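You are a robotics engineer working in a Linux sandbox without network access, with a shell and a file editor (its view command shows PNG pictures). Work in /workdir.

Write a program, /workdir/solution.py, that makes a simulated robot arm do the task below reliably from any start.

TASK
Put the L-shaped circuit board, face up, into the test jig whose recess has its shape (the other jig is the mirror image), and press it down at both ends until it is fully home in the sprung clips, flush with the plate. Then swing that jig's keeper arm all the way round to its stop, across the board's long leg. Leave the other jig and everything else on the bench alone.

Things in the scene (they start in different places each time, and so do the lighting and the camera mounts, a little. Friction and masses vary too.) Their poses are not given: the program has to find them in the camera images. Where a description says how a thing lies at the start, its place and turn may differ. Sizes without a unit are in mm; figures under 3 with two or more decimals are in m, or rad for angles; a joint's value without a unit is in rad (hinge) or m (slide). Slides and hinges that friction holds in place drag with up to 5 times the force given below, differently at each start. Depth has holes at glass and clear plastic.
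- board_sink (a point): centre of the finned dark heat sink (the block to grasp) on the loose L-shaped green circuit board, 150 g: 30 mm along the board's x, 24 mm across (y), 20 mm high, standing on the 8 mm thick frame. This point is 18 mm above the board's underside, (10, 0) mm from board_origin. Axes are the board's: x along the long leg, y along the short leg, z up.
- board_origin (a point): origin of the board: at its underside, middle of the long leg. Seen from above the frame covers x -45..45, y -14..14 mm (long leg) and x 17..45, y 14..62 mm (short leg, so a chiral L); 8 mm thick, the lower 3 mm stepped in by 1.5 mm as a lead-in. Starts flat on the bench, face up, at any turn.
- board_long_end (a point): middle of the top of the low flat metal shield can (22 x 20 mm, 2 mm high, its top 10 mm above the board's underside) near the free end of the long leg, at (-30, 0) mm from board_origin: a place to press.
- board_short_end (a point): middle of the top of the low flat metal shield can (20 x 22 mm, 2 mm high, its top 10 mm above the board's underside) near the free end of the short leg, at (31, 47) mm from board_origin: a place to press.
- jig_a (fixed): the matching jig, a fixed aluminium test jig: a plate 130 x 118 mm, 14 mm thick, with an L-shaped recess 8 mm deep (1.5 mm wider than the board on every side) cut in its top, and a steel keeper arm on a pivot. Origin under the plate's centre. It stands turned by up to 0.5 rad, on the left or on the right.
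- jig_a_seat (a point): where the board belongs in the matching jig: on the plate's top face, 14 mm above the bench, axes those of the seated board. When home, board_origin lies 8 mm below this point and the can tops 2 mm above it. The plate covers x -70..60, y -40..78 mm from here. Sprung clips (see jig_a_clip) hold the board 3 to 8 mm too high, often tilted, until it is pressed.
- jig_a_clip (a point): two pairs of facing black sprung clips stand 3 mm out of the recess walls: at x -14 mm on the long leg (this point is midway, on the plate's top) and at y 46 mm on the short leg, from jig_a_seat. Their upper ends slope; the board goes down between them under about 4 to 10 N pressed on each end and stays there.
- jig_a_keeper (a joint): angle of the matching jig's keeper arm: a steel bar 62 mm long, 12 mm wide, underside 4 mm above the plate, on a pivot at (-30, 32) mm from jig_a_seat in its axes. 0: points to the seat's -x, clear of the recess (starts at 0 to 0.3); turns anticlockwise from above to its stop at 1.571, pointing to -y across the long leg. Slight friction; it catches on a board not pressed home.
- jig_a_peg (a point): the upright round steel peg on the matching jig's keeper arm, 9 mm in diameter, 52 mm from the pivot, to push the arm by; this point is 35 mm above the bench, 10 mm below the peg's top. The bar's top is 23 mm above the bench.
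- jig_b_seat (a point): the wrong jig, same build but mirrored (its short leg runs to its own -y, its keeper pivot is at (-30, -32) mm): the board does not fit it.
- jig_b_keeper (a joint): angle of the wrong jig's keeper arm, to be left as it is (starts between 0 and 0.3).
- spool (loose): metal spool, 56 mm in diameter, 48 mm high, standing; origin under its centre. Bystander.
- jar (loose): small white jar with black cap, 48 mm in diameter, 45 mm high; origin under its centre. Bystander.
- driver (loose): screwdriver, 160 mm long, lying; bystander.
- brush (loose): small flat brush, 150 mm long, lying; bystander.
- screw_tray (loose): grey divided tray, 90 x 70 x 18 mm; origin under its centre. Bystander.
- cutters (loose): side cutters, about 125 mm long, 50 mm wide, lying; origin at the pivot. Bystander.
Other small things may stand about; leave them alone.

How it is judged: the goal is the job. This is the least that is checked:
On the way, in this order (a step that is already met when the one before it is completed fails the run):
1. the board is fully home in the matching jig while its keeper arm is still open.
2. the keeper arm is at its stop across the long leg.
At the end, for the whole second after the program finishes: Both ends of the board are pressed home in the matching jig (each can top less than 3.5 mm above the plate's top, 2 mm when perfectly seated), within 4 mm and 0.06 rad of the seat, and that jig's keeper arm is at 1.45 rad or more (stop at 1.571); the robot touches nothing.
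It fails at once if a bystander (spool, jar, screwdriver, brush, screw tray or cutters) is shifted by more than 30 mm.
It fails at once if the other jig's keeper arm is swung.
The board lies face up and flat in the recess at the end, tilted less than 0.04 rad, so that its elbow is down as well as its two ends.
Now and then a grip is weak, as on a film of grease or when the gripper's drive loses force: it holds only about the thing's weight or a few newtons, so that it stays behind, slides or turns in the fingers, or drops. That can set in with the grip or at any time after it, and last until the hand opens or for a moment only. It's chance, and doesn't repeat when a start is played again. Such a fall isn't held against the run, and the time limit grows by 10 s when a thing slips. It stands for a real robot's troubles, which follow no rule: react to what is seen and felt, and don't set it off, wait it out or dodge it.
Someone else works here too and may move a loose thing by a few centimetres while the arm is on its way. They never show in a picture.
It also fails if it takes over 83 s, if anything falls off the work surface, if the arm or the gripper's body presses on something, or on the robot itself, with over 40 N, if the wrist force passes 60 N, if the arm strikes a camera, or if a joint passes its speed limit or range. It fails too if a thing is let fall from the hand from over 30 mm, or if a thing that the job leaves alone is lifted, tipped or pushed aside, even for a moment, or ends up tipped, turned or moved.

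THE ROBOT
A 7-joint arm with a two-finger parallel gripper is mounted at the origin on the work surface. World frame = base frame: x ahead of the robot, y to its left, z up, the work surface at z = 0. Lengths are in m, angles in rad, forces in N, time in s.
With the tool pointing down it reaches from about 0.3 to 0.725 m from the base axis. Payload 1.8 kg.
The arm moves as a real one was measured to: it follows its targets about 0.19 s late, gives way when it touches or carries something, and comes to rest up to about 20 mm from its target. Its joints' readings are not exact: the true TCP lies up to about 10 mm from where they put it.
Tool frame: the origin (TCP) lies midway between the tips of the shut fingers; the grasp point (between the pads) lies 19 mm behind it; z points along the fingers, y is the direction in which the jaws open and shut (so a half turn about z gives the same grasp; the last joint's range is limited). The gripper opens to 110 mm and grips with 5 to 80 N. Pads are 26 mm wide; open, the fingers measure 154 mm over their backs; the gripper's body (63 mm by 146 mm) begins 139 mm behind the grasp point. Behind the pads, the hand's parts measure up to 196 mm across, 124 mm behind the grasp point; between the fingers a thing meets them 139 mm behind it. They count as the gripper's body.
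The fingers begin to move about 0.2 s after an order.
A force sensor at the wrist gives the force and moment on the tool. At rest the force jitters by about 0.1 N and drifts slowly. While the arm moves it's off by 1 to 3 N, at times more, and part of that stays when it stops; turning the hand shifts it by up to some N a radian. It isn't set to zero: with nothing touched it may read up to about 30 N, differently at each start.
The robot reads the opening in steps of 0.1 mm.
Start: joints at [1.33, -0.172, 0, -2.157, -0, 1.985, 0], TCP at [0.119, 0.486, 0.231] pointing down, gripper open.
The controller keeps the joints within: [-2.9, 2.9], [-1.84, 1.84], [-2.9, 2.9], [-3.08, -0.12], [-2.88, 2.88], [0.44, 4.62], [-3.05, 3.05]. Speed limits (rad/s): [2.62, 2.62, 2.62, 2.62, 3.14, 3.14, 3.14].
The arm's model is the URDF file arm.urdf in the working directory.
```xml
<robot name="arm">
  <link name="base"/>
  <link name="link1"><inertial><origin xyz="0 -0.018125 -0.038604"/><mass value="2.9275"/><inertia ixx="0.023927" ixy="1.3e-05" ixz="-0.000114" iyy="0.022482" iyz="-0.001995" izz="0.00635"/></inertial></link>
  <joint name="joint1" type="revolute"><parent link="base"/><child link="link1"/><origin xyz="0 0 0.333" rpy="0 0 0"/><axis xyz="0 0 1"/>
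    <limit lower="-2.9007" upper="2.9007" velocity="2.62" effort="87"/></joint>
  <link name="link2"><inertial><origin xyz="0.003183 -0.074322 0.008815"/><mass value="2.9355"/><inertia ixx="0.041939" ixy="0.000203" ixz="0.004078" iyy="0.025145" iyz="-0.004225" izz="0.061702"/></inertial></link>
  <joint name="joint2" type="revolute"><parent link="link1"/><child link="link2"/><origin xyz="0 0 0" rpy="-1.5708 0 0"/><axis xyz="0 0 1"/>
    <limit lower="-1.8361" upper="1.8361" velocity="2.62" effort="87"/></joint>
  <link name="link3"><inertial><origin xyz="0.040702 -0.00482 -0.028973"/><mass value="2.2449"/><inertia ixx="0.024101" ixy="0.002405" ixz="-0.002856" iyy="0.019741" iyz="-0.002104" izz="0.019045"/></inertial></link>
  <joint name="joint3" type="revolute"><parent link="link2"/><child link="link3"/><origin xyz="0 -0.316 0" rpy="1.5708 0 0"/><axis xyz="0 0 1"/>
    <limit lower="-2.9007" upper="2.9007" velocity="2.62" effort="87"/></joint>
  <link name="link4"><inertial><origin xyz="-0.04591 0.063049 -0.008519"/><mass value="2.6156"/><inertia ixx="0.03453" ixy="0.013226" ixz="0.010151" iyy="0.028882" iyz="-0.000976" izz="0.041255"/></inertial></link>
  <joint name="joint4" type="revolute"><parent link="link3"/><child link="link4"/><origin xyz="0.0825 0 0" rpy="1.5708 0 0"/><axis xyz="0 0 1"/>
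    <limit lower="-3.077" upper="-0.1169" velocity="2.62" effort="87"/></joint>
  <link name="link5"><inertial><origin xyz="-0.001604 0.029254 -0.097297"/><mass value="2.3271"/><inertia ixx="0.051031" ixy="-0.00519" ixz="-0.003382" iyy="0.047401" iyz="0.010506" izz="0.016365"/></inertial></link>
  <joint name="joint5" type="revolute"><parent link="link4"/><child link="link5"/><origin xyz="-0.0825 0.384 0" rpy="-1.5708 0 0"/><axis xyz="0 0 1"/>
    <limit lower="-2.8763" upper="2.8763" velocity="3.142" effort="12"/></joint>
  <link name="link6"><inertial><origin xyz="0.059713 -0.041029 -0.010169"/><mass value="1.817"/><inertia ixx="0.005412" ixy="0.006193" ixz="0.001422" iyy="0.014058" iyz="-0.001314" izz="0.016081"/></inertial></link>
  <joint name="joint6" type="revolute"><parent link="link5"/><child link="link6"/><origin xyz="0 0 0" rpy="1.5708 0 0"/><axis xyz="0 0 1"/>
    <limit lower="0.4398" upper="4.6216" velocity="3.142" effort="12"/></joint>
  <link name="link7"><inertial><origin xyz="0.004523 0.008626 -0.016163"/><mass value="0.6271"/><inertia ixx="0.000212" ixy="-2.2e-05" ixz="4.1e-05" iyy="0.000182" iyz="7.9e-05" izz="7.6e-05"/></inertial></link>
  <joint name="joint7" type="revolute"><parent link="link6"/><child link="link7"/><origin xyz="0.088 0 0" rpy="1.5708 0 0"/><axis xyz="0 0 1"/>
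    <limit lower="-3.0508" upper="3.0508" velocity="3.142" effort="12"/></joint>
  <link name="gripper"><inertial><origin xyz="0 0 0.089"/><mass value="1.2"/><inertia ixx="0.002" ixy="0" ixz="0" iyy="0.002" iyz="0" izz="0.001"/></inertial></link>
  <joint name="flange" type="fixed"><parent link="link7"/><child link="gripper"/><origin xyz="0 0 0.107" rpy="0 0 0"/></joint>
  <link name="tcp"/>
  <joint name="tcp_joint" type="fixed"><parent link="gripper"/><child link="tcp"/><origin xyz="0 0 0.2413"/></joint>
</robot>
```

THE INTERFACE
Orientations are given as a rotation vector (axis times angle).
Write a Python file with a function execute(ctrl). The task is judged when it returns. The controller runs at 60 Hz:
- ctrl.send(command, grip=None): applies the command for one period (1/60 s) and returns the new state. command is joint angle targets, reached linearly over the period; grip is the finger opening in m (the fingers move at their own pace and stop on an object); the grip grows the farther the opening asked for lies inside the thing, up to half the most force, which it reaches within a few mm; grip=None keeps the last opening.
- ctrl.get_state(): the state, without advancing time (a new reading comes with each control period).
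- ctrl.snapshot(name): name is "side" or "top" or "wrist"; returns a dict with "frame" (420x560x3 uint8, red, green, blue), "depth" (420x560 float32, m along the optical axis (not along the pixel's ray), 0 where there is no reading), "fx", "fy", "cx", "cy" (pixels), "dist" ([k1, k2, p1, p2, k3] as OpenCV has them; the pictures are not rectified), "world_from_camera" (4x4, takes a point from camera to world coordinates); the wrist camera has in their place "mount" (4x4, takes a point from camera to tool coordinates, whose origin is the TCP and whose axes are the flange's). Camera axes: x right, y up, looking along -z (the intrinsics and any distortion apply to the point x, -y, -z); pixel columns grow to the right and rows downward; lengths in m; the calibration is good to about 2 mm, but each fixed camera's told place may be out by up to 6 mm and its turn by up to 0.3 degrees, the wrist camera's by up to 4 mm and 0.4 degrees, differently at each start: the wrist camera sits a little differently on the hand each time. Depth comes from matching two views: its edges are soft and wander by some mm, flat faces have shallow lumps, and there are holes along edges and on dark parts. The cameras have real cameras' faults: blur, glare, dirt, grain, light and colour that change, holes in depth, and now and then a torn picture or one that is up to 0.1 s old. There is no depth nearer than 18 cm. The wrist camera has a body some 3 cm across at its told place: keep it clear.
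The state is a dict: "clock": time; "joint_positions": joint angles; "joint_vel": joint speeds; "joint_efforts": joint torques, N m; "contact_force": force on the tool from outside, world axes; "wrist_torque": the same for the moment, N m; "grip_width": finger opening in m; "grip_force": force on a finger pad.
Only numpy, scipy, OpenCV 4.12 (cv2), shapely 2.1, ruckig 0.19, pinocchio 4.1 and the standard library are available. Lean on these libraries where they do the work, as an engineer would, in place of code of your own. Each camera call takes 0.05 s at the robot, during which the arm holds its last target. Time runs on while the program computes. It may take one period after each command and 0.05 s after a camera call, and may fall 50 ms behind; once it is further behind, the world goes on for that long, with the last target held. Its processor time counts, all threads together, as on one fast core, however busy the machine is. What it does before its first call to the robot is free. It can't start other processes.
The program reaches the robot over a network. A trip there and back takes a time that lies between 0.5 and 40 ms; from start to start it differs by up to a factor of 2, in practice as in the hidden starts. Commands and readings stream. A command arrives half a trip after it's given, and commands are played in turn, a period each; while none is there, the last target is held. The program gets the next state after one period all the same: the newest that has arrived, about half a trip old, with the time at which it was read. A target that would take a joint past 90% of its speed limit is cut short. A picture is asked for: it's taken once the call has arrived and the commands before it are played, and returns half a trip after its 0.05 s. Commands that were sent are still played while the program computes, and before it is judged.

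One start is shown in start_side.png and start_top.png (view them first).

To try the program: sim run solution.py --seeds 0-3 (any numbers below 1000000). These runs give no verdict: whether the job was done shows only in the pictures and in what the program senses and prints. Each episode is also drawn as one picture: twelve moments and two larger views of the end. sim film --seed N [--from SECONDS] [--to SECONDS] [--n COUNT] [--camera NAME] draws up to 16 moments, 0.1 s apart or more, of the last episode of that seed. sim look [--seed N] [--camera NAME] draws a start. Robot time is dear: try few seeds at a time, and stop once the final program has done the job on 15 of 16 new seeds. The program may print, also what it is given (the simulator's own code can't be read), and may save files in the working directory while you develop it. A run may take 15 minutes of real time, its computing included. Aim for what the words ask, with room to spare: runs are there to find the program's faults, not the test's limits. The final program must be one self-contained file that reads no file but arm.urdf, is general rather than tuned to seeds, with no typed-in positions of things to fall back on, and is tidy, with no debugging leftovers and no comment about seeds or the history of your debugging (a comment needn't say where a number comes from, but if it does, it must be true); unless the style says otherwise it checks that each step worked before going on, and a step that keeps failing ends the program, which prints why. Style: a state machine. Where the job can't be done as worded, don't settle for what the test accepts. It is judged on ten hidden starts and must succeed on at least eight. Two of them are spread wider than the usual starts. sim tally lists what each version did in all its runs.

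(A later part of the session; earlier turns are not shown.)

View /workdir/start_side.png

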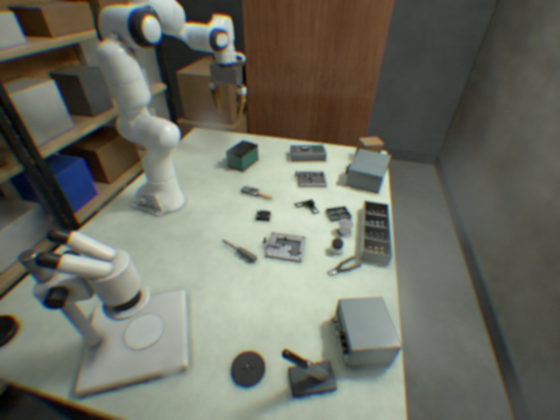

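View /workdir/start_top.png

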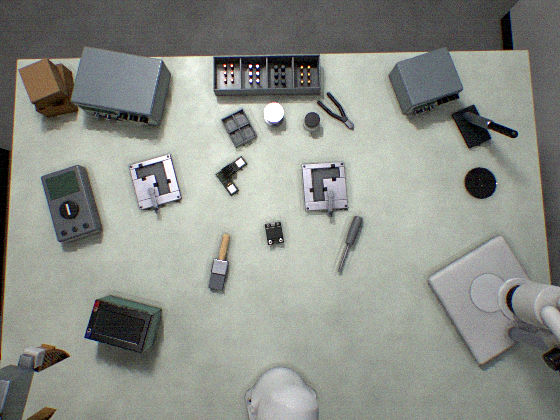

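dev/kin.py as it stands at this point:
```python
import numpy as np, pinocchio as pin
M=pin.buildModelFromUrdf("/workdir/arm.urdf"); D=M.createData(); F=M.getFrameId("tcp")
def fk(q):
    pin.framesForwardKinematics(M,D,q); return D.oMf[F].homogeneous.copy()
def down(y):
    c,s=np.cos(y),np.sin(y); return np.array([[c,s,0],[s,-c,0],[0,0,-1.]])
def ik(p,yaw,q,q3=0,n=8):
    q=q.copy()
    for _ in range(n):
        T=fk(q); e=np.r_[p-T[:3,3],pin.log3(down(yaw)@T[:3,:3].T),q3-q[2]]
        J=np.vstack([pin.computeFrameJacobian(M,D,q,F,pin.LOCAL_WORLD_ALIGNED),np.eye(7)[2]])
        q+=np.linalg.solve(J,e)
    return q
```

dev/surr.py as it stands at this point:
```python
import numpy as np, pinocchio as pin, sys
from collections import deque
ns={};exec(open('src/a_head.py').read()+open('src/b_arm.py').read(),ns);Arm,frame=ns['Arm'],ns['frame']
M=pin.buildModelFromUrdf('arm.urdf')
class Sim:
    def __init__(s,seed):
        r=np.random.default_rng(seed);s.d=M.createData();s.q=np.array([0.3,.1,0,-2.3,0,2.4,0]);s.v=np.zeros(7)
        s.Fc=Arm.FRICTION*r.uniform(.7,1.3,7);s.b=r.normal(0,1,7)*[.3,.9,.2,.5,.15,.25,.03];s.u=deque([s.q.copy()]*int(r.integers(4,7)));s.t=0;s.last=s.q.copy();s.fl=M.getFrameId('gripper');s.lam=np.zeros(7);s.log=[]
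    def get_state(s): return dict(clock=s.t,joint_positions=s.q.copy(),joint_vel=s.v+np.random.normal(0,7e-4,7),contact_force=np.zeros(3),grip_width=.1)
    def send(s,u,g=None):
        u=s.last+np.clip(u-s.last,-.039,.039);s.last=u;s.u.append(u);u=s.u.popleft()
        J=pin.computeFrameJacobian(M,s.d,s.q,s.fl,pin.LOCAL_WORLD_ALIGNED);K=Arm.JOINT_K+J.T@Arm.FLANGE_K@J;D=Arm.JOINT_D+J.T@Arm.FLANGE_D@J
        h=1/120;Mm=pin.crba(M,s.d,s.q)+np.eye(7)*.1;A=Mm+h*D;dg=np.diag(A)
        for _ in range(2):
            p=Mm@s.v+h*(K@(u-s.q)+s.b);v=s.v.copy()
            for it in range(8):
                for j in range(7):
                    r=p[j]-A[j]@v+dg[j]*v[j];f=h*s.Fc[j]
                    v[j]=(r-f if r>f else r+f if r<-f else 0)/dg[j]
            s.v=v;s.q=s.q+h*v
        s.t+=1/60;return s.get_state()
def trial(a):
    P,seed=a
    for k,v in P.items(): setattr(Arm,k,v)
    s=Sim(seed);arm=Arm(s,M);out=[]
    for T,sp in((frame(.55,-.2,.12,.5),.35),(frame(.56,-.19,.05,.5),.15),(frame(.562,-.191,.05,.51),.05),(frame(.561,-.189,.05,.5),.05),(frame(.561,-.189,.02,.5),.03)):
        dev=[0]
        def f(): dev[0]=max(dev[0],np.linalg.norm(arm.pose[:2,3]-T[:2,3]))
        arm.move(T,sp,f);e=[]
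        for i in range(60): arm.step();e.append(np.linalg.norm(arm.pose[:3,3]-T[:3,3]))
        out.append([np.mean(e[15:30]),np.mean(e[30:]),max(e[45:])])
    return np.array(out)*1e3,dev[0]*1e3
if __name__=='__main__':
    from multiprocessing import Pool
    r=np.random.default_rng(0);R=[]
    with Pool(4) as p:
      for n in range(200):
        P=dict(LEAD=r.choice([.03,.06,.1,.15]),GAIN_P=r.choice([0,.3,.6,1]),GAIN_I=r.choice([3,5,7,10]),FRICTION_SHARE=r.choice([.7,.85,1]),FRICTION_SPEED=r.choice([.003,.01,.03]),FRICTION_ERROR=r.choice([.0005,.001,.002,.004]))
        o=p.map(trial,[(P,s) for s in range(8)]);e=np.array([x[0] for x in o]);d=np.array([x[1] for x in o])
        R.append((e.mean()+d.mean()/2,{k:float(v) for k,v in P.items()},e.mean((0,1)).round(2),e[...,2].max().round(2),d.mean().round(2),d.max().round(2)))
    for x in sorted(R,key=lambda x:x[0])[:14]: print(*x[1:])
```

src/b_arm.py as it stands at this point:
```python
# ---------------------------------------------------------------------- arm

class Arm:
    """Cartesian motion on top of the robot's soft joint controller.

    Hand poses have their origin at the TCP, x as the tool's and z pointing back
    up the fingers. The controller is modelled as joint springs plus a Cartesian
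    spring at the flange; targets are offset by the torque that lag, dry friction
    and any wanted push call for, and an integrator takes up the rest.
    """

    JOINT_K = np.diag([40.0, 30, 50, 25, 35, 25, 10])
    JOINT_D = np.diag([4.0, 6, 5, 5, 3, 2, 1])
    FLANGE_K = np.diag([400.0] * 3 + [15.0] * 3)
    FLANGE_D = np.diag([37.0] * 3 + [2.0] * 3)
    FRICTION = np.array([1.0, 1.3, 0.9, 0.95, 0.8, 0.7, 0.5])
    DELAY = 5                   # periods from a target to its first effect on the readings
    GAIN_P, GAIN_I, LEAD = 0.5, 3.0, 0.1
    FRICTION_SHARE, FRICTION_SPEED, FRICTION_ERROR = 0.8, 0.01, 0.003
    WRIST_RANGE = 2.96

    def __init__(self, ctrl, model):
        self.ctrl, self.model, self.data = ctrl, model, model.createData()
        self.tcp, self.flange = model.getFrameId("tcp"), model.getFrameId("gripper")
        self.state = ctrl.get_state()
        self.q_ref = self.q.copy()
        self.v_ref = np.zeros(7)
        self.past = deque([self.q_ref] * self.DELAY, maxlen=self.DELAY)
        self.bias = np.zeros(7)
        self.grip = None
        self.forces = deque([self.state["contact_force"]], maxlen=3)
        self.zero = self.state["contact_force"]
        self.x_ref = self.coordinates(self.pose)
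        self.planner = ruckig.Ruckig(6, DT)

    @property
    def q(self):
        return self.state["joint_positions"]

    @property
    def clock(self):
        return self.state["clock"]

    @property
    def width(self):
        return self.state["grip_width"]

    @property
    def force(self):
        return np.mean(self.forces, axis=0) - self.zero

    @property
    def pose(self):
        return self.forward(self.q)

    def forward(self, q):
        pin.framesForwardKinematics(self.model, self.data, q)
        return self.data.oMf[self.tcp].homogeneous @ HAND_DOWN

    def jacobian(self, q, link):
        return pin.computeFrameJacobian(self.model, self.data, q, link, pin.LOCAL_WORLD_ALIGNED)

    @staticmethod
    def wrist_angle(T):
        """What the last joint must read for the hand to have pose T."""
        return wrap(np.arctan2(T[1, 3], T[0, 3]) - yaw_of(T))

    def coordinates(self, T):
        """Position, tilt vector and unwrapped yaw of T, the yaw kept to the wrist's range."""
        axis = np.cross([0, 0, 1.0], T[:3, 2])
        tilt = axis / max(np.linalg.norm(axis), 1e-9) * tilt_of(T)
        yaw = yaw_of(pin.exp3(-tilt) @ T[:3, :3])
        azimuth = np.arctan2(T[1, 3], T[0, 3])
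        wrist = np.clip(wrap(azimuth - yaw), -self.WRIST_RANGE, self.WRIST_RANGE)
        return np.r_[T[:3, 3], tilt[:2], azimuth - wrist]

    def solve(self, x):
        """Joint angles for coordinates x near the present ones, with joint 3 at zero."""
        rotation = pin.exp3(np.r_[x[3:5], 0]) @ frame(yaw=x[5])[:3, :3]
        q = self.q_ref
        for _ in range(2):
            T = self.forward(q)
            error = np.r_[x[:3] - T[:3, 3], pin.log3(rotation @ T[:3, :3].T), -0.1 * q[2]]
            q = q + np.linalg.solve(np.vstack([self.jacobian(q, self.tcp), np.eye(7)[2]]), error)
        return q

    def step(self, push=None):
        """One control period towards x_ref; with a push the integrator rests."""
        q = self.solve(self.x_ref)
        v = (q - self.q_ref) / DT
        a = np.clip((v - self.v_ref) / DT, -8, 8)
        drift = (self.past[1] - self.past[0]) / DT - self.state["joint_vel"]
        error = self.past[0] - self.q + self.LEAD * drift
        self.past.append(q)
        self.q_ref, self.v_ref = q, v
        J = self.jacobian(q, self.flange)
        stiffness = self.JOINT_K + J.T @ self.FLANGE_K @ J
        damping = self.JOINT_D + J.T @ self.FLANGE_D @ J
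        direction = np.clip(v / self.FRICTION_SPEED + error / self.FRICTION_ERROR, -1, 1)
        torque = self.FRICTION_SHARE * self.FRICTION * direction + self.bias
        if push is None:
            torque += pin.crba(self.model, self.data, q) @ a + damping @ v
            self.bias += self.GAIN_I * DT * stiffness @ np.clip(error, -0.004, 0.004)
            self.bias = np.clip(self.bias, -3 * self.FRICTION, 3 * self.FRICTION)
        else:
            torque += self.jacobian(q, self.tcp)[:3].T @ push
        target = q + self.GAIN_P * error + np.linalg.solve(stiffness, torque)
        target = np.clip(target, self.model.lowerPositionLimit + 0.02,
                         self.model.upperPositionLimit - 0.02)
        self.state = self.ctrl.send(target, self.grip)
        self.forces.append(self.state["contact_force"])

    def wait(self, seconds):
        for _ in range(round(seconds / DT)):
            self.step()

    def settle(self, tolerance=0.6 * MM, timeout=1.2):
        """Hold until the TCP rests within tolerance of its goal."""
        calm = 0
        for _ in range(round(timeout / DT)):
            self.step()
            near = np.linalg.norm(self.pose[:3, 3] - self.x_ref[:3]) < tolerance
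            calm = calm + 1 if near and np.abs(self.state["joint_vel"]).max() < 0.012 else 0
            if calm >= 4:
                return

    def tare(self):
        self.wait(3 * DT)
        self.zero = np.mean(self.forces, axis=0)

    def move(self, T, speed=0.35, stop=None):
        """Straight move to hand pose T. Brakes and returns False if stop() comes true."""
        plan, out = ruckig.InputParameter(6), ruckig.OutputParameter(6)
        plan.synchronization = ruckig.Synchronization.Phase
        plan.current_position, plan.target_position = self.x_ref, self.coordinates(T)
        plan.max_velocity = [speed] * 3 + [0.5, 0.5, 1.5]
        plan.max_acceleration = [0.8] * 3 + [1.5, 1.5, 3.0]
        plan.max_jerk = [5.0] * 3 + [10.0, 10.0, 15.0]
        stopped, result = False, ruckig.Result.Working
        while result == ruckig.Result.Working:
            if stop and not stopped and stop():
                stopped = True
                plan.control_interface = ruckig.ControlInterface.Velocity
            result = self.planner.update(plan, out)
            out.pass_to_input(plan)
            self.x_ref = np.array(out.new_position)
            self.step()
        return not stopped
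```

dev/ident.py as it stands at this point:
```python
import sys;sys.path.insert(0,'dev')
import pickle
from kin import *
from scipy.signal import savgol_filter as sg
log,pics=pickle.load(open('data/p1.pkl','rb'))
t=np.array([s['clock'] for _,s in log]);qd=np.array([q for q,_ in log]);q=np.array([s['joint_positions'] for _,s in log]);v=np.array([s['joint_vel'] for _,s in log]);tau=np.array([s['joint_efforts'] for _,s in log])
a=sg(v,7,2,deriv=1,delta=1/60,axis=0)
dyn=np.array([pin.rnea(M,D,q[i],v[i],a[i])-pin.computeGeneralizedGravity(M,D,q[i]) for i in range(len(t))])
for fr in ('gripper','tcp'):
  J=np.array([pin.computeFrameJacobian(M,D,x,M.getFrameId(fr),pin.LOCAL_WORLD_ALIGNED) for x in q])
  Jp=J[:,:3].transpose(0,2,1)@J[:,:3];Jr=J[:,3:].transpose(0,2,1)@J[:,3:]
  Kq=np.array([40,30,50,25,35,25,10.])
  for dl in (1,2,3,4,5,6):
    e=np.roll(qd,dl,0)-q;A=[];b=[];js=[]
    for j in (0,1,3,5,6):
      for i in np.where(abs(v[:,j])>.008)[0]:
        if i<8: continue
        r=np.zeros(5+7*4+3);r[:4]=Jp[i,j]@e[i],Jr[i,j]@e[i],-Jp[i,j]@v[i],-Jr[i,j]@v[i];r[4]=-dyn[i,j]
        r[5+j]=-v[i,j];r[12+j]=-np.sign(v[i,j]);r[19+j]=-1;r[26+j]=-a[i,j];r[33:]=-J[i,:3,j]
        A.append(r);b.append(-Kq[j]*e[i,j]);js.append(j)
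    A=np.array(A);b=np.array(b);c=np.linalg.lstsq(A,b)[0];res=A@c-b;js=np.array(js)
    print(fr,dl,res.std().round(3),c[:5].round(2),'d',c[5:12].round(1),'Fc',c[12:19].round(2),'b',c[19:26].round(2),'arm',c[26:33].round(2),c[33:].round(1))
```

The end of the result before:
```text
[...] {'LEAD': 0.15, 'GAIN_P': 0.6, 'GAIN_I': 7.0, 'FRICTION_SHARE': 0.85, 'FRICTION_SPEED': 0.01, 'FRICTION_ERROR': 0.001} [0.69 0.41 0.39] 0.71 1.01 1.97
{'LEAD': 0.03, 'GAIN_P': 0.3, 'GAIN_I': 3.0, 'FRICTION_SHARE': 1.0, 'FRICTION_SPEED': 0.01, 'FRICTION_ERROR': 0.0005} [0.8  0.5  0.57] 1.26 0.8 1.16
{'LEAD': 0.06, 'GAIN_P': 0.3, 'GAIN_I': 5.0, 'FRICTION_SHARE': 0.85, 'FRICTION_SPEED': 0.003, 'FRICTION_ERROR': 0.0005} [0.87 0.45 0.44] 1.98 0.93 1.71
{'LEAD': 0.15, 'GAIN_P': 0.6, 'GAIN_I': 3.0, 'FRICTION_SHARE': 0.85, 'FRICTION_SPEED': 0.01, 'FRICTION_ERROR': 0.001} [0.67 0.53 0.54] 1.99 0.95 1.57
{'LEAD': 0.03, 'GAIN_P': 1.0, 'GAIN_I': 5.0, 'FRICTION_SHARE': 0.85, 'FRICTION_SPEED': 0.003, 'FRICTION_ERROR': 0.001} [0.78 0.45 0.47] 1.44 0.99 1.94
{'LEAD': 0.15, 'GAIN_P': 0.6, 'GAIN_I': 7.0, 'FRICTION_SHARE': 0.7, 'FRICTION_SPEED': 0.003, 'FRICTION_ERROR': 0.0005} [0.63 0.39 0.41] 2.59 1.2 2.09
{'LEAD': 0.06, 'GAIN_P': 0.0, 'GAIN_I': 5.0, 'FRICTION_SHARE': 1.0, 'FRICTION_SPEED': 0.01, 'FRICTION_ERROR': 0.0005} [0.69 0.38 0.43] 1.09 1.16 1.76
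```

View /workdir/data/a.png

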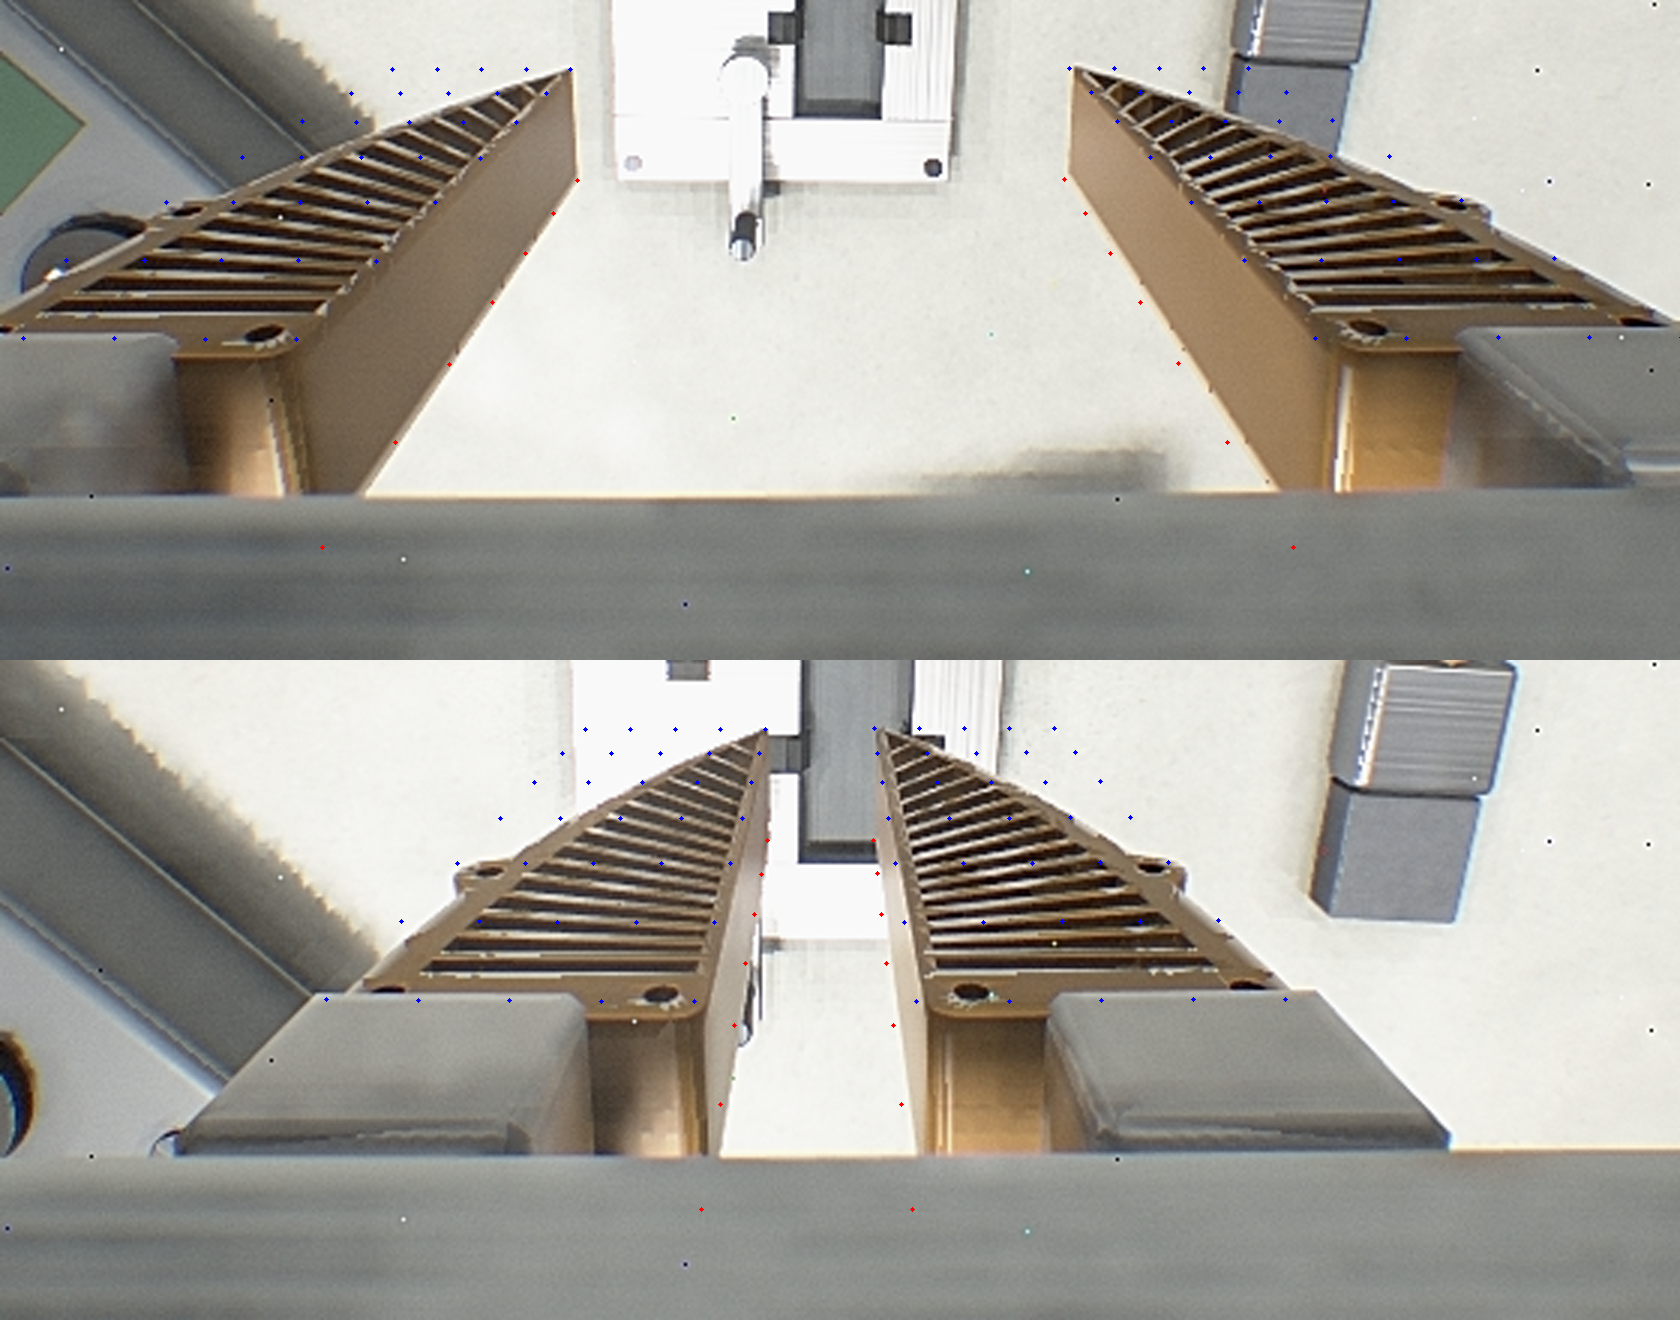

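```bash
cd /workdir; python - <<'E'
s=open('src/b_arm.py').read()
s=s.replace("0.5, 3.0, 0.1","0.8, 5.0, 0.07").replace("0.8, 0.01, 0.003","0.85, 0.005, 0.0007")
s+='''    def press(self, direction, force):
        """From light contact, push along direction up to force, then ease off.

        Returns the hand's pose under load, or None if the force was not reached.
        """
        push, held, loaded = 0.0, 0, None
        for _ in range(round(3.0 / DT)):
            felt = -self.force @ direction
            push = min(push + DT * np.clip(4 * (force + 2 - felt), -40, 25), force + 20)
            self.step(push * direction)
            held = held + 1 if felt > force else 0
            if held >= 12:
                loaded = self.pose
                break
        ticks = 20
        sunk = direction * (direction @ (self.pose[:3, 3] - self.x_ref[:3]))
        for left in np.linspace(1, 0, ticks):
            self.x_ref[:3] += sunk / ticks
            self.step(left * push * direction)
        return loaded

    def set_grip(self, opening):
        """Order an opening and wait until the fingers are there or have stopped."""
        self.grip = opening
        recent = deque(maxlen=10)
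        for tick in range(round(2.5 / DT)):
            if abs(self.width - opening) < 1.2 * MM or (tick > 30 and np.ptp(recent) < 0.15 * MM):
                return
            self.step()
            recent.append(self.width)


'''
open('src/b_arm.py','w').write(s)
E
cat > src/c_parts.py <<'E'
# ------------------------------------------------------ shapes of the parts
# Outlines are in mm. The board's frame is board_origin, the jig's is its seat.

BOARD_OUTLINE = shapely.box(-45, -14, 45, 14) | shapely.box(17, -14, 45, 62)
CANS = shapely.box(-41, -10, -19, 10) | shapely.box(21, 36, 41, 58)
SINK = shapely.box(-5, -12, 25, 12)
PLATE = shapely.box(-70, -40, 60, 78)
RECESS = BOARD_OUTLINE.buffer(1.5, join_style="mitre")
CLIPS = shapely.box(-19.5, -24.5, -8.5, 24.5) | shapely.box(6.5, 40.5, 55.5, 51.5)
SCREWS = shapely.MultiPoint([(x, y) for x in (-64, 54) for y in (-34, 72)]).buffer(3.5)
KEEPER_REST = shapely.box(-95, 8, -18, 44)

PLATE_HEIGHT = 14 * MM
HOME = frame(z=-8 * MM)                     # the seated board in the jig's frame
SINK_X, SINK_TOP = 10 * MM, 28 * MM
LONG_END = np.array([-30, 0, 10]) * MM
SHORT_END = np.array([31, 47, 10]) * MM
ELBOW = np.array([45, -14, 8]) * MM
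PIVOT = frame(-30 * MM, 32 * MM)
PEG_RADIUS, KEEPER_STOP = 52 * MM, np.pi / 2

FINGER_HALF_WIDTH = 13 * MM
FINGER_HEIGHTS = np.array([0, 20, 40, 60, 80, 100, 125]) * MM
FINGER_THICKNESS = np.array([1, 11, 20, 27, 33, 37, 41]) * MM
OPEN = 110 * MM

# Points along edges. `normals` point from the dark side to the light one, `signed`
# is 0 where either side may be the dark one, `walls` is the drop of the side face.
Edges = namedtuple("Edges", "points normals signed walls")
# Edges, points on level faces, and the corners of a block that may hide either.
Model = namedtuple("Model", "edges faces block")


def edges_of(shape, z, light_outside=True, signed=True, wall=0.0, pitch=2.0, skip=None):
    points, normals = [], []
    for part in shapely.get_parts(shapely.orient_polygons(shape.simplify(0.01))):
        ring = part.exterior
        along = np.arange(pitch / 2, ring.length, pitch)
        before, here, after = (
            shapely.get_coordinates(shapely.line_interpolate_point(ring, (along + d) % ring.length))
            for d in (-1, 0, 1))
        tangent = (after - before) / 2
        keep = np.linalg.norm(tangent, axis=1) > 0.97
        if skip is not None:
            keep &= ~shapely.contains_xy(skip, *here.T)
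        points.append(here[keep])
        normals.append(tangent[keep][:, ::-1] * ([1, -1] if light_outside else [-1, 1]))
    points, normals = np.vstack(points), np.vstack(normals)
    ones = np.ones(len(points))
    return Edges(np.c_[points, z * ones] * MM, np.c_[normals, 0 * ones], signed * ones, wall * MM * ones)


def join(*edges):
    return Edges(*(np.concatenate(field) for field in zip(*edges)))


def face_of(shape, z, pitch):
    x0, y0, x1, y1 = shape.bounds
    x, y = np.mgrid[x0:x1:pitch, y0:y1:pitch].reshape(2, -1)
    inside = shapely.contains_xy(shape.buffer(-2.5), x, y)
    return np.c_[x, y, np.full(x.size, z)][inside] * MM


def prism(shape, low, high):
    corners = shapely.get_coordinates(shape)
    return np.array([[x, y, z] for x, y in corners for z in (low, high)]) * MM


def fingers_model(opening):
    """The tip and rear edges of both pads, in the hand's frame."""
    points, normals = [], []
    for side in (1, -1):
        y = side * opening / 2
        points += [[x * MM, y, 0] for x in np.arange(-11, 12, 1.5)]
        normals += [[0, -side, 0]] * 16
        points += [[-FINGER_HALF_WIDTH, y, z * MM] for z in range(4, 100, 3)]
        normals += [[-1, 0, 0]] * 32
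    ones = np.ones(len(points))
    return Model(Edges(np.array(points), np.array(normals, float), ones, 0 * ones), np.empty((0, 3)), None)


CAN_EDGES = edges_of(CANS, 10, light_outside=False, pitch=1.0)
BOARD_FACES = np.vstack([face_of(CANS, 10, 1.0), face_of(BOARD_OUTLINE - CANS - SINK, 8, 2.0)])
BOARD = Model(join(CAN_EDGES, edges_of(BOARD_OUTLINE, 8, wall=5)), BOARD_FACES, prism(SINK, 8, 28))
BOARD_IN_JIG = BOARD._replace(edges=CAN_EDGES)      # the recess's rim would pass for its outline
BOARD_BLOCKS = [prism(shapely.box(-45, -14, 45, 14), 0, 8), prism(shapely.box(17, -14, 45, 62), 0, 8),
                BOARD.block]
JIG = Model(join(edges_of(RECESS | CLIPS, 0), edges_of(SCREWS, 0, pitch=1.0),
                 edges_of(PLATE, 0, signed=False, wall=14, pitch=4.0, skip=KEEPER_REST)),
            face_of(PLATE - RECESS - CLIPS - KEEPER_REST, 0, 3.0), None)


E
cat > src/d_vision.py <<'E'
# ------------------------------------------------------------------- vision

Fit = namedtuple("Fit", "pose share count")     # share and count of visible edge points matched


class View:
    """An undistorted colour and depth picture with its camera's pose."""

    def __init__(self, shot, camera):
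        self.camera = camera @ np.diag([1.0, -1, -1, 1])
        self.focal = np.array([shot["fx"], shot["fy"]])
        self.centre = np.array([shot["cx"], shot["cy"]])
        K = np.array([[shot["fx"], 0, shot["cx"]], [0, shot["fy"], shot["cy"]], [0, 0, 1]])
        maps = cv2.initUndistortRectifyMap(K, np.asarray(shot["dist"], float), None, K,
                                           shot["depth"].shape[::-1], cv2.CV_32FC1)
        colour = cv2.remap(shot["frame"], *maps, cv2.INTER_LINEAR, borderMode=cv2.BORDER_REPLICATE)
        colour = cv2.GaussianBlur(colour.astype(np.float32), (0, 0), 0.7)
        self.grey = cv2.cvtColor(colour, cv2.COLOR_RGB2GRAY)
        self.blue = colour[..., 2].copy()
        self.depth = cv2.remap(shot["depth"], *maps, cv2.INTER_NEAREST)
        self.clear = np.ones(self.depth.shape, np.uint8)

    def project(self, points):
        local = (points - self.camera[:3, 3]) @ self.camera[:3, :3]
        return local[..., :2] / local[..., 2:] * self.focal + self.centre

    def unproject(self, pixels, depth):
        rays = np.c_[(pixels - self.centre) / self.focal, np.ones(len(pixels))]
        return apply(self.camera, rays * depth[:, None])

    @staticmethod
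    def sample(image, pixels, method=cv2.INTER_NEAREST):
        grid = pixels.astype(np.float32).reshape(len(pixels), -1, 2)
        return cv2.remap(image, grid, None, method).reshape(pixels.shape[:-1])

    def without(self, blocks):
        """The mask of usable pixels, less those that convex blocks cover."""
        clear = self.clear.copy()
        for corners in blocks:
            hull = cv2.convexHull(np.round(self.project(corners)).astype(np.int32))
            cv2.fillConvexPoly(clear, hull, 0)
            cv2.polylines(clear, [hull], True, 0, 4)
        return clear

    def hide_hand(self, hand, opening):
        fingers = [[[x, side * (opening / 2 + y), z] for x in (-FINGER_HALF_WIDTH, FINGER_HALF_WIDTH)
                    for z, thickness in zip(FINGER_HEIGHTS, FINGER_THICKNESS) for y in (0, thickness)]
                   for side in (1, -1)]
        body = prism(shapely.box(-35, -130, 35, 130), 150, 160)
        self.clear = self.without([apply(hand, block) for block in (*fingers, body)])

    def cloud(self):
        rows, columns = np.nonzero((self.depth > 0) & (self.clear > 0))
        return self.unproject(np.c_[columns, rows], self.depth[rows, columns])

    def find_edges(self, edges, pose, image, clear, reach):
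        """Look up to `reach` pixels across each model edge for the picture's edge.

        Returns the visible points in the model's frame, their normals in the picture,
        the pixels found, and which of those are edges at all.
        """
        points = edges.points.copy()
        eye = apply(inverse(pose), self.camera[:3, 3])
        wall_shows = (edges.walls > 0) & (((eye - points) * edges.normals).sum(1) > 0)
        points[:, 2] -= edges.walls * wall_shows
        pixels = self.project(apply(pose, points))
        tangents = np.cross([0, 0, 1.0], edges.normals)
        tangents[(edges.normals[:, 0] == -1) & (edges.points[:, 2] > 0) & (image is self.blue)] = [0, 0, 1]
        along = self.project(apply(pose, points + MM * tangents)) - pixels
        outward = self.project(apply(pose, points + MM * edges.normals)) - pixels
        along /= np.linalg.norm(along, axis=1, keepdims=True)
        across = along[:, ::-1] * [1, -1]
        across *= np.sign((across * outward).sum(1, keepdims=True))
        offsets = np.arange(-reach - 1, reach + 1.01, 0.5)
        lines = pixels[:, None] + offsets[:, None] * across[:, None]
        visible = self.sample(clear, lines)[:, np.abs(offsets) <= 1].all(1)
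        visible &= ~(wall_shows & (edges.signed == 0))
        profile = sum(self.sample(image, lines + d * along[:, None], cv2.INTER_LINEAR) for d in (-1, 0, 1)) / 3
        slope = profile[:, 2:] - profile[:, :-2]
        slope = np.where(edges.signed[:, None] > 0, slope, np.abs(slope))
        slope *= self.sample(clear, lines)[:, 1:-1]
        offsets = offsets[1:-1]
        best = np.argmax((slope / (1 + (offsets / reach) ** 2))[:, 1:-1], axis=1) + 1
        left, peak, right = (slope[np.arange(len(best)), best + d] for d in (-1, 0, 1))
        shift = np.clip(0.5 * (right - left) / np.maximum(2 * peak - left - right, 1e-3), -1, 1)
        found = pixels + (offsets[best] + 0.5 * shift)[:, None] * across
        strong = peak > np.maximum(3.0, 0.04 * profile.mean(1))
        return points[visible], across[visible], found[visible], strong[visible]

    def fit(self, model, guess, reaches=(7, 4, 2.5), hidden=(), image=None, sway=(0.02, 0.2, 0.2)):
        """Refine a model's pose on the picture's edges and depth.

        `sway` is how far the guess may be out: in position, in tilt and in yaw.
        """
        image = self.grey if image is None else image
        prior = np.r_[[sway[0]] * 3, sway[1], sway[1], sway[2], 0.1]

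        def posed(x):
            change = np.eye(4)
            change[:3, :3], change[:3, 3] = pin.exp3(x[3:6]), x[:3]
            return guess @ change

        def edge_errors(x):     # x[6] is how far light bleeds over an edge, in pixels
            return ((self.project(apply(posed(x), points)) - found) * across).sum(1) - x[6]

        def residuals(x):
            heights = apply(inverse(posed(x)), surface)[:, 2] - levels
            return np.r_[edge_errors(x)[strong] / (0.15 * reach), heights / (0.5 * MM * reach), x / prior]

        x = np.zeros(7)
        for reach in reaches:
            pose = posed(x)
            clear = self.without([*hidden] + ([] if model.block is None else [apply(pose, model.block)]))
            points, across, found, strong = self.find_edges(model.edges, pose, image, clear, reach)
            if strong.sum() < 20:
                return Fit(guess, 0.0, 0)
            surface, levels = np.empty((0, 3)), np.empty(0)
            if len(model.faces):
                pixels = np.round(self.project(apply(pose, model.faces)))
                depth = self.sample(self.depth * clear, pixels)
                surface, levels = self.unproject(pixels, depth)[depth > 0], model.faces[depth > 0, 2]
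            x = least_squares(residuals, x, loss="cauchy", x_scale=prior, ftol=1e-3, max_nfev=12).x
        matched = strong & (np.abs(edge_errors(x)) < 0.9)
        return Fit(posed(x), matched.mean(), int(matched.sum()))


class Map:
    """A view resampled from straight above: height over the bench, and light or dark."""

    CELL = 2.5 * MM

    def __init__(self, view, low, high):
        self.low = np.asarray(low, float)
        shape = tuple(np.round((np.asarray(high) - self.low) / self.CELL).astype(int))
        cloud = view.cloud()
        self.bench = self.fit_bench(cloud[::7])
        cells = np.round((cloud[:, :2] - self.low) / self.CELL).astype(int)
        inside = ((cells >= 0) & (cells < shape)).all(1)
        index = np.ravel_multi_index(cells[inside].T, shape)
        heights = cloud[inside, 2] - self.bench_z(cloud[inside, :2])
        total, count = (cv2.GaussianBlur(np.bincount(index, w, np.prod(shape)).reshape(shape)
                                         .astype(np.float32), (7, 7), 0.8) for w in (heights, None))
        self.height = total / np.maximum(count, 1e-6)
        self.xy = np.stack(np.indices(shape), -1) * self.CELL + self.low
        pixels = view.project(np.dstack([self.xy, self.bench_z(self.xy) + 9 * MM]))
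        grey, seen = view.sample(view.grey, pixels, cv2.INTER_LINEAR), view.sample(view.clear, pixels)
        bare = ((np.abs(self.height) < 4 * MM) & (count > 0) & (seen > 0)).astype(np.float32)
        bench_grey = cv2.blur(grey * bare, (61, 61)) / np.maximum(cv2.blur(bare, (61, 61)), 1e-6)
        self.light = (np.clip((grey / np.maximum(bench_grey, 1) - 0.55) / 0.25, -1, 1) * seen).astype(np.float32)

    @staticmethod
    def fit_bench(cloud):
        cloud = cloud[np.abs(cloud[:, 2]) < 0.04]
        terms = np.c_[cloud[:, :2], np.ones(len(cloud))]
        plane = np.array([0, 0, np.median(cloud[:, 2])])
        for band in np.array([10, 8, 6, 5, 4]) * MM:
            near = np.abs(terms @ plane - cloud[:, 2]) < band
            plane = np.linalg.lstsq(terms[near], cloud[near, 2], rcond=None)[0]
        return plane

    def bench_z(self, xy):
        return xy @ self.bench[:2] + self.bench[2]

    def pose(self, xy, yaw, height):
        """A frame lying parallel to the bench."""
        T = frame(*xy, self.bench_z(xy) + height, yaw)
        T[:3, :3] = pin.exp3(np.array([self.bench[1], -self.bench[0], 0])) @ T[:3, :3]
        return T

    def stencil(self, regions, radius):
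        """A square kernel holding, in each (shape in mm, value) region, that value."""
        cells = np.arange(-radius, radius + 1) * self.CELL / MM
        kernel = np.zeros((len(cells), len(cells)), np.float32)
        for shape, value in regions:
            kernel[shapely.contains_xy(shape, cells[:, None], cells[None, :])] = value
        return kernel

    def search(self, score, kernels, yaws, count):
        """The best `count` separate (score, xy, yaw) of score(*turned kernels)."""
        size = kernels[0].shape
        middle = (size[0] // 2, size[0] // 2)
        scores = np.array([score(*(cv2.warpAffine(k, cv2.getRotationMatrix2D(middle, np.degrees(yaw), 1), size)
                                   for k in kernels)) for yaw in yaws])
        best, turn = scores.max(0), scores.argmax(0)
        found = []
        for _ in range(count):
            cell = np.unravel_index(best.argmax(), best.shape)
            found.append((best[cell], self.xy[cell], yaws[turn[cell]]))
            best[np.linalg.norm(self.xy - self.xy[cell], axis=-1) < 0.03] = -np.inf
        return found

    def find_board(self, count=1):
        """Candidates (score, pose): a dark L with two light cans and a tall sink."""
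        ring = BOARD_OUTLINE.buffer(8) - BOARD_OUTLINE.buffer(2)
        dark, cans, around, sink = (self.stencil([(shape, 1)], 36) for shape in
                                    (BOARD_OUTLINE - CANS, CANS.buffer(-2), ring, SINK.buffer(-2)))
        dark, cans, around, sink = (k / k.sum() for k in (dark, cans, around, sink))
        height = np.clip(self.height, 0, 0.05)

        def score(shade, relief):
            rise = cv2.filter2D(height, -1, relief) / 0.015
            return cv2.filter2D(self.light, -1, shade) + 0.25 * np.clip(rise, -1, 1)

        found = self.search(score, (0.3 * around + 0.15 * cans - 0.45 * dark, sink - around),
                            np.radians(np.arange(0, 360, 6)), count)
        candidates = []
        for value, xy, yaw in found:
            faces = apply(frame(*xy, 0, yaw), BOARD.faces)
            cells = np.round((faces[:, :2] - self.low) / self.CELL).astype(int)
            tops = self.height.flat[np.ravel_multi_index(cells.T, self.height.shape, mode="clip")]
            candidates.append((value, self.pose(xy, yaw, max(0, np.median(tops - faces[:, 2])))))
        return candidates

    def find_jig(self, yaws):
        """(score, pose) of the best place for the matching jig, by its relief."""
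        relief = self.stencil([(PLATE, 14), (RECESS, 6), (shapely.box(-90, 22, -22, 40), 18)], 46)
        window = self.stencil([(PLATE.buffer(10), 1)], 46)
        window /= window.sum()
        relief = (relief - (relief * window).sum()) * window
        spread = np.sqrt((relief ** 2 / np.maximum(window, 1e-9)).sum())
        height = np.clip(self.height, -0.005, 0.02) / np.float32(MM)

        def score(relief, window):
            variance = cv2.filter2D(height ** 2, -1, window) - cv2.filter2D(height, -1, window) ** 2
            return cv2.filter2D(height, -1, relief) / (spread * np.sqrt(np.maximum(variance, 4)))

        value, xy, yaw = self.search(score, (relief, window), yaws, 1)[0]
        return value, self.pose(xy, yaw, PLATE_HEIGHT)

    def tallest(self, start, end, margin):
        """Height of the tallest thing within margin of the line from start to end."""
        corridor = shapely.LineString([start[:2, 3], end[:2, 3]]).buffer(margin)
        return self.height[shapely.contains_xy(corridor, *self.xy.transpose(2, 0, 1))].max()


def keeper_angle(view, seat):
    """The keeper's angle from the depth points on its bar and peg, or None."""
    x, y, z = apply(inverse(seat @ PIVOT), view.cloud()).T
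    radius, angle = np.hypot(x, y), np.arctan2(-y, -x)
    on_bar = ((z > 7 * MM) & (z < 11 * MM) & (radius > 20 * MM) & (radius < 62 * MM)
              & (x < 20 * MM) & (angle > -0.4) & (angle < 2.0))
    return np.median(angle[on_bar]) if on_bar.sum() >= 40 else None


def finger_clearance(cloud, hand, opening):
    """Least sideways gap between the fingers at pose `hand` and the points above their tips."""
    x, y, z = apply(inverse(hand), cloud).T
    near = (z > -2 * MM) & (z < 0.1) & (np.abs(x) < 0.04) & (np.abs(y) < 0.09)
    back = opening / 2 + np.interp(z[near], FINGER_HEIGHTS, FINGER_THICKNESS)
    gaps = np.sort(np.maximum(np.abs(x[near]) - FINGER_HALF_WIDTH, np.abs(y[near]) - back))
    return gaps[10] if len(gaps) > 10 else np.inf       # the first few may be stray readings


E
python - <<'E'
# give edges explicit tangents
s=open('src/c_parts.py').read()
s=s.replace('"points normals signed walls"','"points tangents normals signed walls"')
s=s.replace("""    points, normals = [], []
    for part""","""    points, tangents = [], []
    for part""").replace("""        normals.append(tangent[keep][:, ::-1] * ([1, -1] if light_outside else [-1, 1]))
    points, normals = np.vstack(points), np.vstack(normals)
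    ones = np.ones(len(points))
    return Edges(np.c_[points, z * ones] * MM, np.c_[normals, 0 * ones], signed * ones, wall * MM * ones)""","""        tangents.append(tangent[keep])
    ones = np.ones(sum(map(len, points)))
    points, tangents = np.c_[np.vstack(points), z * ones] * MM, np.c_[np.vstack(tangents), 0 * ones]
    normals = np.cross(tangents, [0, 0, 1 if light_outside else -1])
    return Edges(points, tangents, normals, signed * ones, wall * MM * ones)""")
a=s.index("    points, normals = [], []\n    for side");b=s.index("CAN_EDGES =")
s=s[:a]+'''    rows = []
    for side in (1, -1):
        y = side * opening / 2
        rows += [([x * MM, y, 0], [1, 0, 0], [0, -side, 0], 1, 0) for x in range(-11, 12)]
        rows += [([-FINGER_HALF_WIDTH, y, z * MM], [0, 0, 1], [-1, 0, 0], 1, 0) for z in range(4, 100, 3)]
    return Model(Edges(*(np.array(field, float) for field in zip(*rows))), np.empty((0, 3)), None)


'''+s[b:]
open('src/c_parts.py','w').write(s)
s=open('src/d_vision.py').read()
a=s.index("        tangents = np.cross");b=s.index("        along = self.project")
s=(s[:a]+s[b:]).replace("MM * tangents","MM * edges.tangents")
open('src/d_vision.py','w').write(s)
E
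cat > dev/lib.py <<'E'
import pickle,time,glob
exec(''.join(open(f).read() for f in sorted(glob.glob('/workdir/src/[a-d]_*.py'))))
import sys;sys.path.insert(0,'/workdir/dev');import kin
np.set_printoptions(precision=2,suppress=True,linewidth=170)
def p6(T): return np.r_[T[:3,3]*1e3,pin.log3(T[:3,:3])*1e3]
def draw(v,items,c=None,half=110,k=3):
    im=cv2.cvtColor(v.grey.astype('u1'),cv2.COLOR_GRAY2BGR);im[v.clear==0,0]=160;im=cv2.resize(im,None,fx=k,fy=k,interpolation=cv2.INTER_CUBIC)
    for (m,T),col in zip(items,[(0,0,255),(0,220,0),(255,0,255)]):
        for u in v.project(apply(T,m.edges.points)): cv2.circle(im,tuple(np.round((u+.5)*k-.5).astype(int)),1,col,-1)
    c=(275,200) if c is None else c
    return cv2.getRectSubPix(im,(2*half*k,2*half*k),(c[0]*k,c[1]*k))
def sheet(ims,cols,out='/workdir/data/a.png'):
    ims=list(ims)
    while len(ims)%cols: ims.append(ims[0]*0)
    cv2.imwrite(out,np.vstack([np.hstack(ims[i:i+cols]) for i in range(0,len(ims),cols)]))
E
cat > dev/t1.py <<'E'
exec(open('dev/lib.py').read())
log,pics=pickle.load(open('data/p1.pkl','rb'))
t0=time.time();s=pics[0][1];v=View(s,s['world_from_camera']);m=Map(v,(.2,-.6),(.85,.6));print(time.time()-t0,m.bench*1e3)
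B=m.find_board(3);print(time.time()-t0,[(a,p6(b)) for a,b in B]);sc,J=m.find_jig(np.radians(np.arange(-48,49,6)));print(time.time()-t0,sc,p6(J))
m2=Map(v,(.2,-.6),(.85,0));print('other',m2.find_jig(np.radians(np.arange(-48,49,6)))[0], 'tall',m.height[200:,380:].max())
ims=[];mount=None
for i in (2,3,4,5,6,13):
    if i>=len(pics): i=7
    _,s,st=pics[i];H=kin.fk(st['joint_positions'])@HAND_DOWN
    v=View(s,H@HAND_DOWN@s['mount']);fm=fingers_model(st['grip_width'])
    if st['grip_width']>.05:
        f=v.fit(fm,H,reaches=(12,5,2.5),image=v.blue,sway=(.004,.002,.007));print('fing',p6(inverse(H)@f.pose),f[1:])
        if mount is None: mount=inverse(f.pose)@H@HAND_DOWN@s['mount']
    v=View(s,H@mount);v.hide_hand(H,st['grip_width']);t0=time.time()
    if i in(2,3):
        m=Map(v,J[:2,3]-.13,J[:2,3]+.13);sc,g=m.find_jig(yaw_of(J)+np.radians(np.arange(-9,10,3)));f=v.fit(JIG,g);mod=JIG;print('keeper',keeper_angle(v,f.pose))
    elif i==7: f=v.fit(JIG,frame(.56,-.3,.022,0));mod=JIG;g=f.pose
    else:
        c=B[0][1][:2,3];m=Map(v,c-.15,c+.15);sc,g=m.find_board()[0];f=v.fit(BOARD,g);mod=BOARD
    print(i,sc,p6(g),p6(f.pose),f[1:],time.time()-t0);ims.append(draw(v,[(mod,f.pose),(fm,H)],k=3,half=100))
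sheet(ims,3)
E
python dev/t1.py
```

View /workdir/data/a.png

```text
0.11617445945739746 [-0.43  1.43  7.27]
0.9051103591918945 [(np.float32(1.0061554), array([ 675.  ,  -25.  ,    6.94,    1.27,   -1.33, 2199.11])), (np.float32(0.67736626), array([ 757.5 , -125.  ,    6.77,    1.52,   -0.2 ,  837.76])), (np.float32(0.6635797), array([ 787.5 , -117.5 ,    6.76,    1.27,   -1.33, 2199.11]))]
1.3473477363586426 0.8124034 [ 482.5   300.     21.49    1.29    0.79 -523.6 ]
other 0.54923135 tall 0.11192953
fing [-1.68 -0.55  2.12  6.09 -0.44  5.85] (np.float64(1.0), 110)
keeper 0.011773699449179754
2 0.8935137 [ 482.5   300.     19.7     2.9   -18.09 -523.58] [ 483.94  298.97   19.82    1.35  -19.62 -507.66] (np.float64(0.978319783197832), 361) 0.09356164932250977
keeper None
3 0.53012353 [ 522.5   277.5    20.39    3.11  -17.49 -471.23] [ 521.55  278.23   13.82   33.01  132.41 -510.01] (np.float64(0.20891364902506965), 75) 0.07941317558288574
fing [-1.68 -0.55  2.1   4.98  1.06  3.61] (np.float64(1.0), 110)
4 0.8429721 [ 677.5   -32.5     7.54  -26.39    2.51 2199.01] [ 676.36  -30.45    7.25  -24.55    5.01 2212.03] (np.float64(1.0), 252) 0.1901261806488037
fing [-1.62 -0.63  2.66  4.55  1.12  0.41] (np.float64(1.0), 110)
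5 0.7385613 [ 677.5   -30.      7.28  -22.76    3.26 2199.04] [ 675.92  -29.6     7.13  -19.7    19.37 2215.75] (np.float64(1.0), 213) 0.1988077163696289
6 0.7501923 [ 677.5   -32.5     7.42  -21.96    2.16 2199.04] [ 675.94  -29.3     7.47  -20.68  -20.5  2215.71] (np.float64(1.0), 219) 0.19583415985107422
fing [ -1.31   3.91 -14.84   8.97  -0.67  87.48] (np.float64(0.8181818181818182), 90)
7 0.7501923 [ 562.12 -298.64   16.44 -177.88  -17.4    23.03] [ 562.12 -298.64   16.44 -177.88  -17.4    23.03] (np.float64(0.36728395061728397), 119) 0.018097400665283203
```

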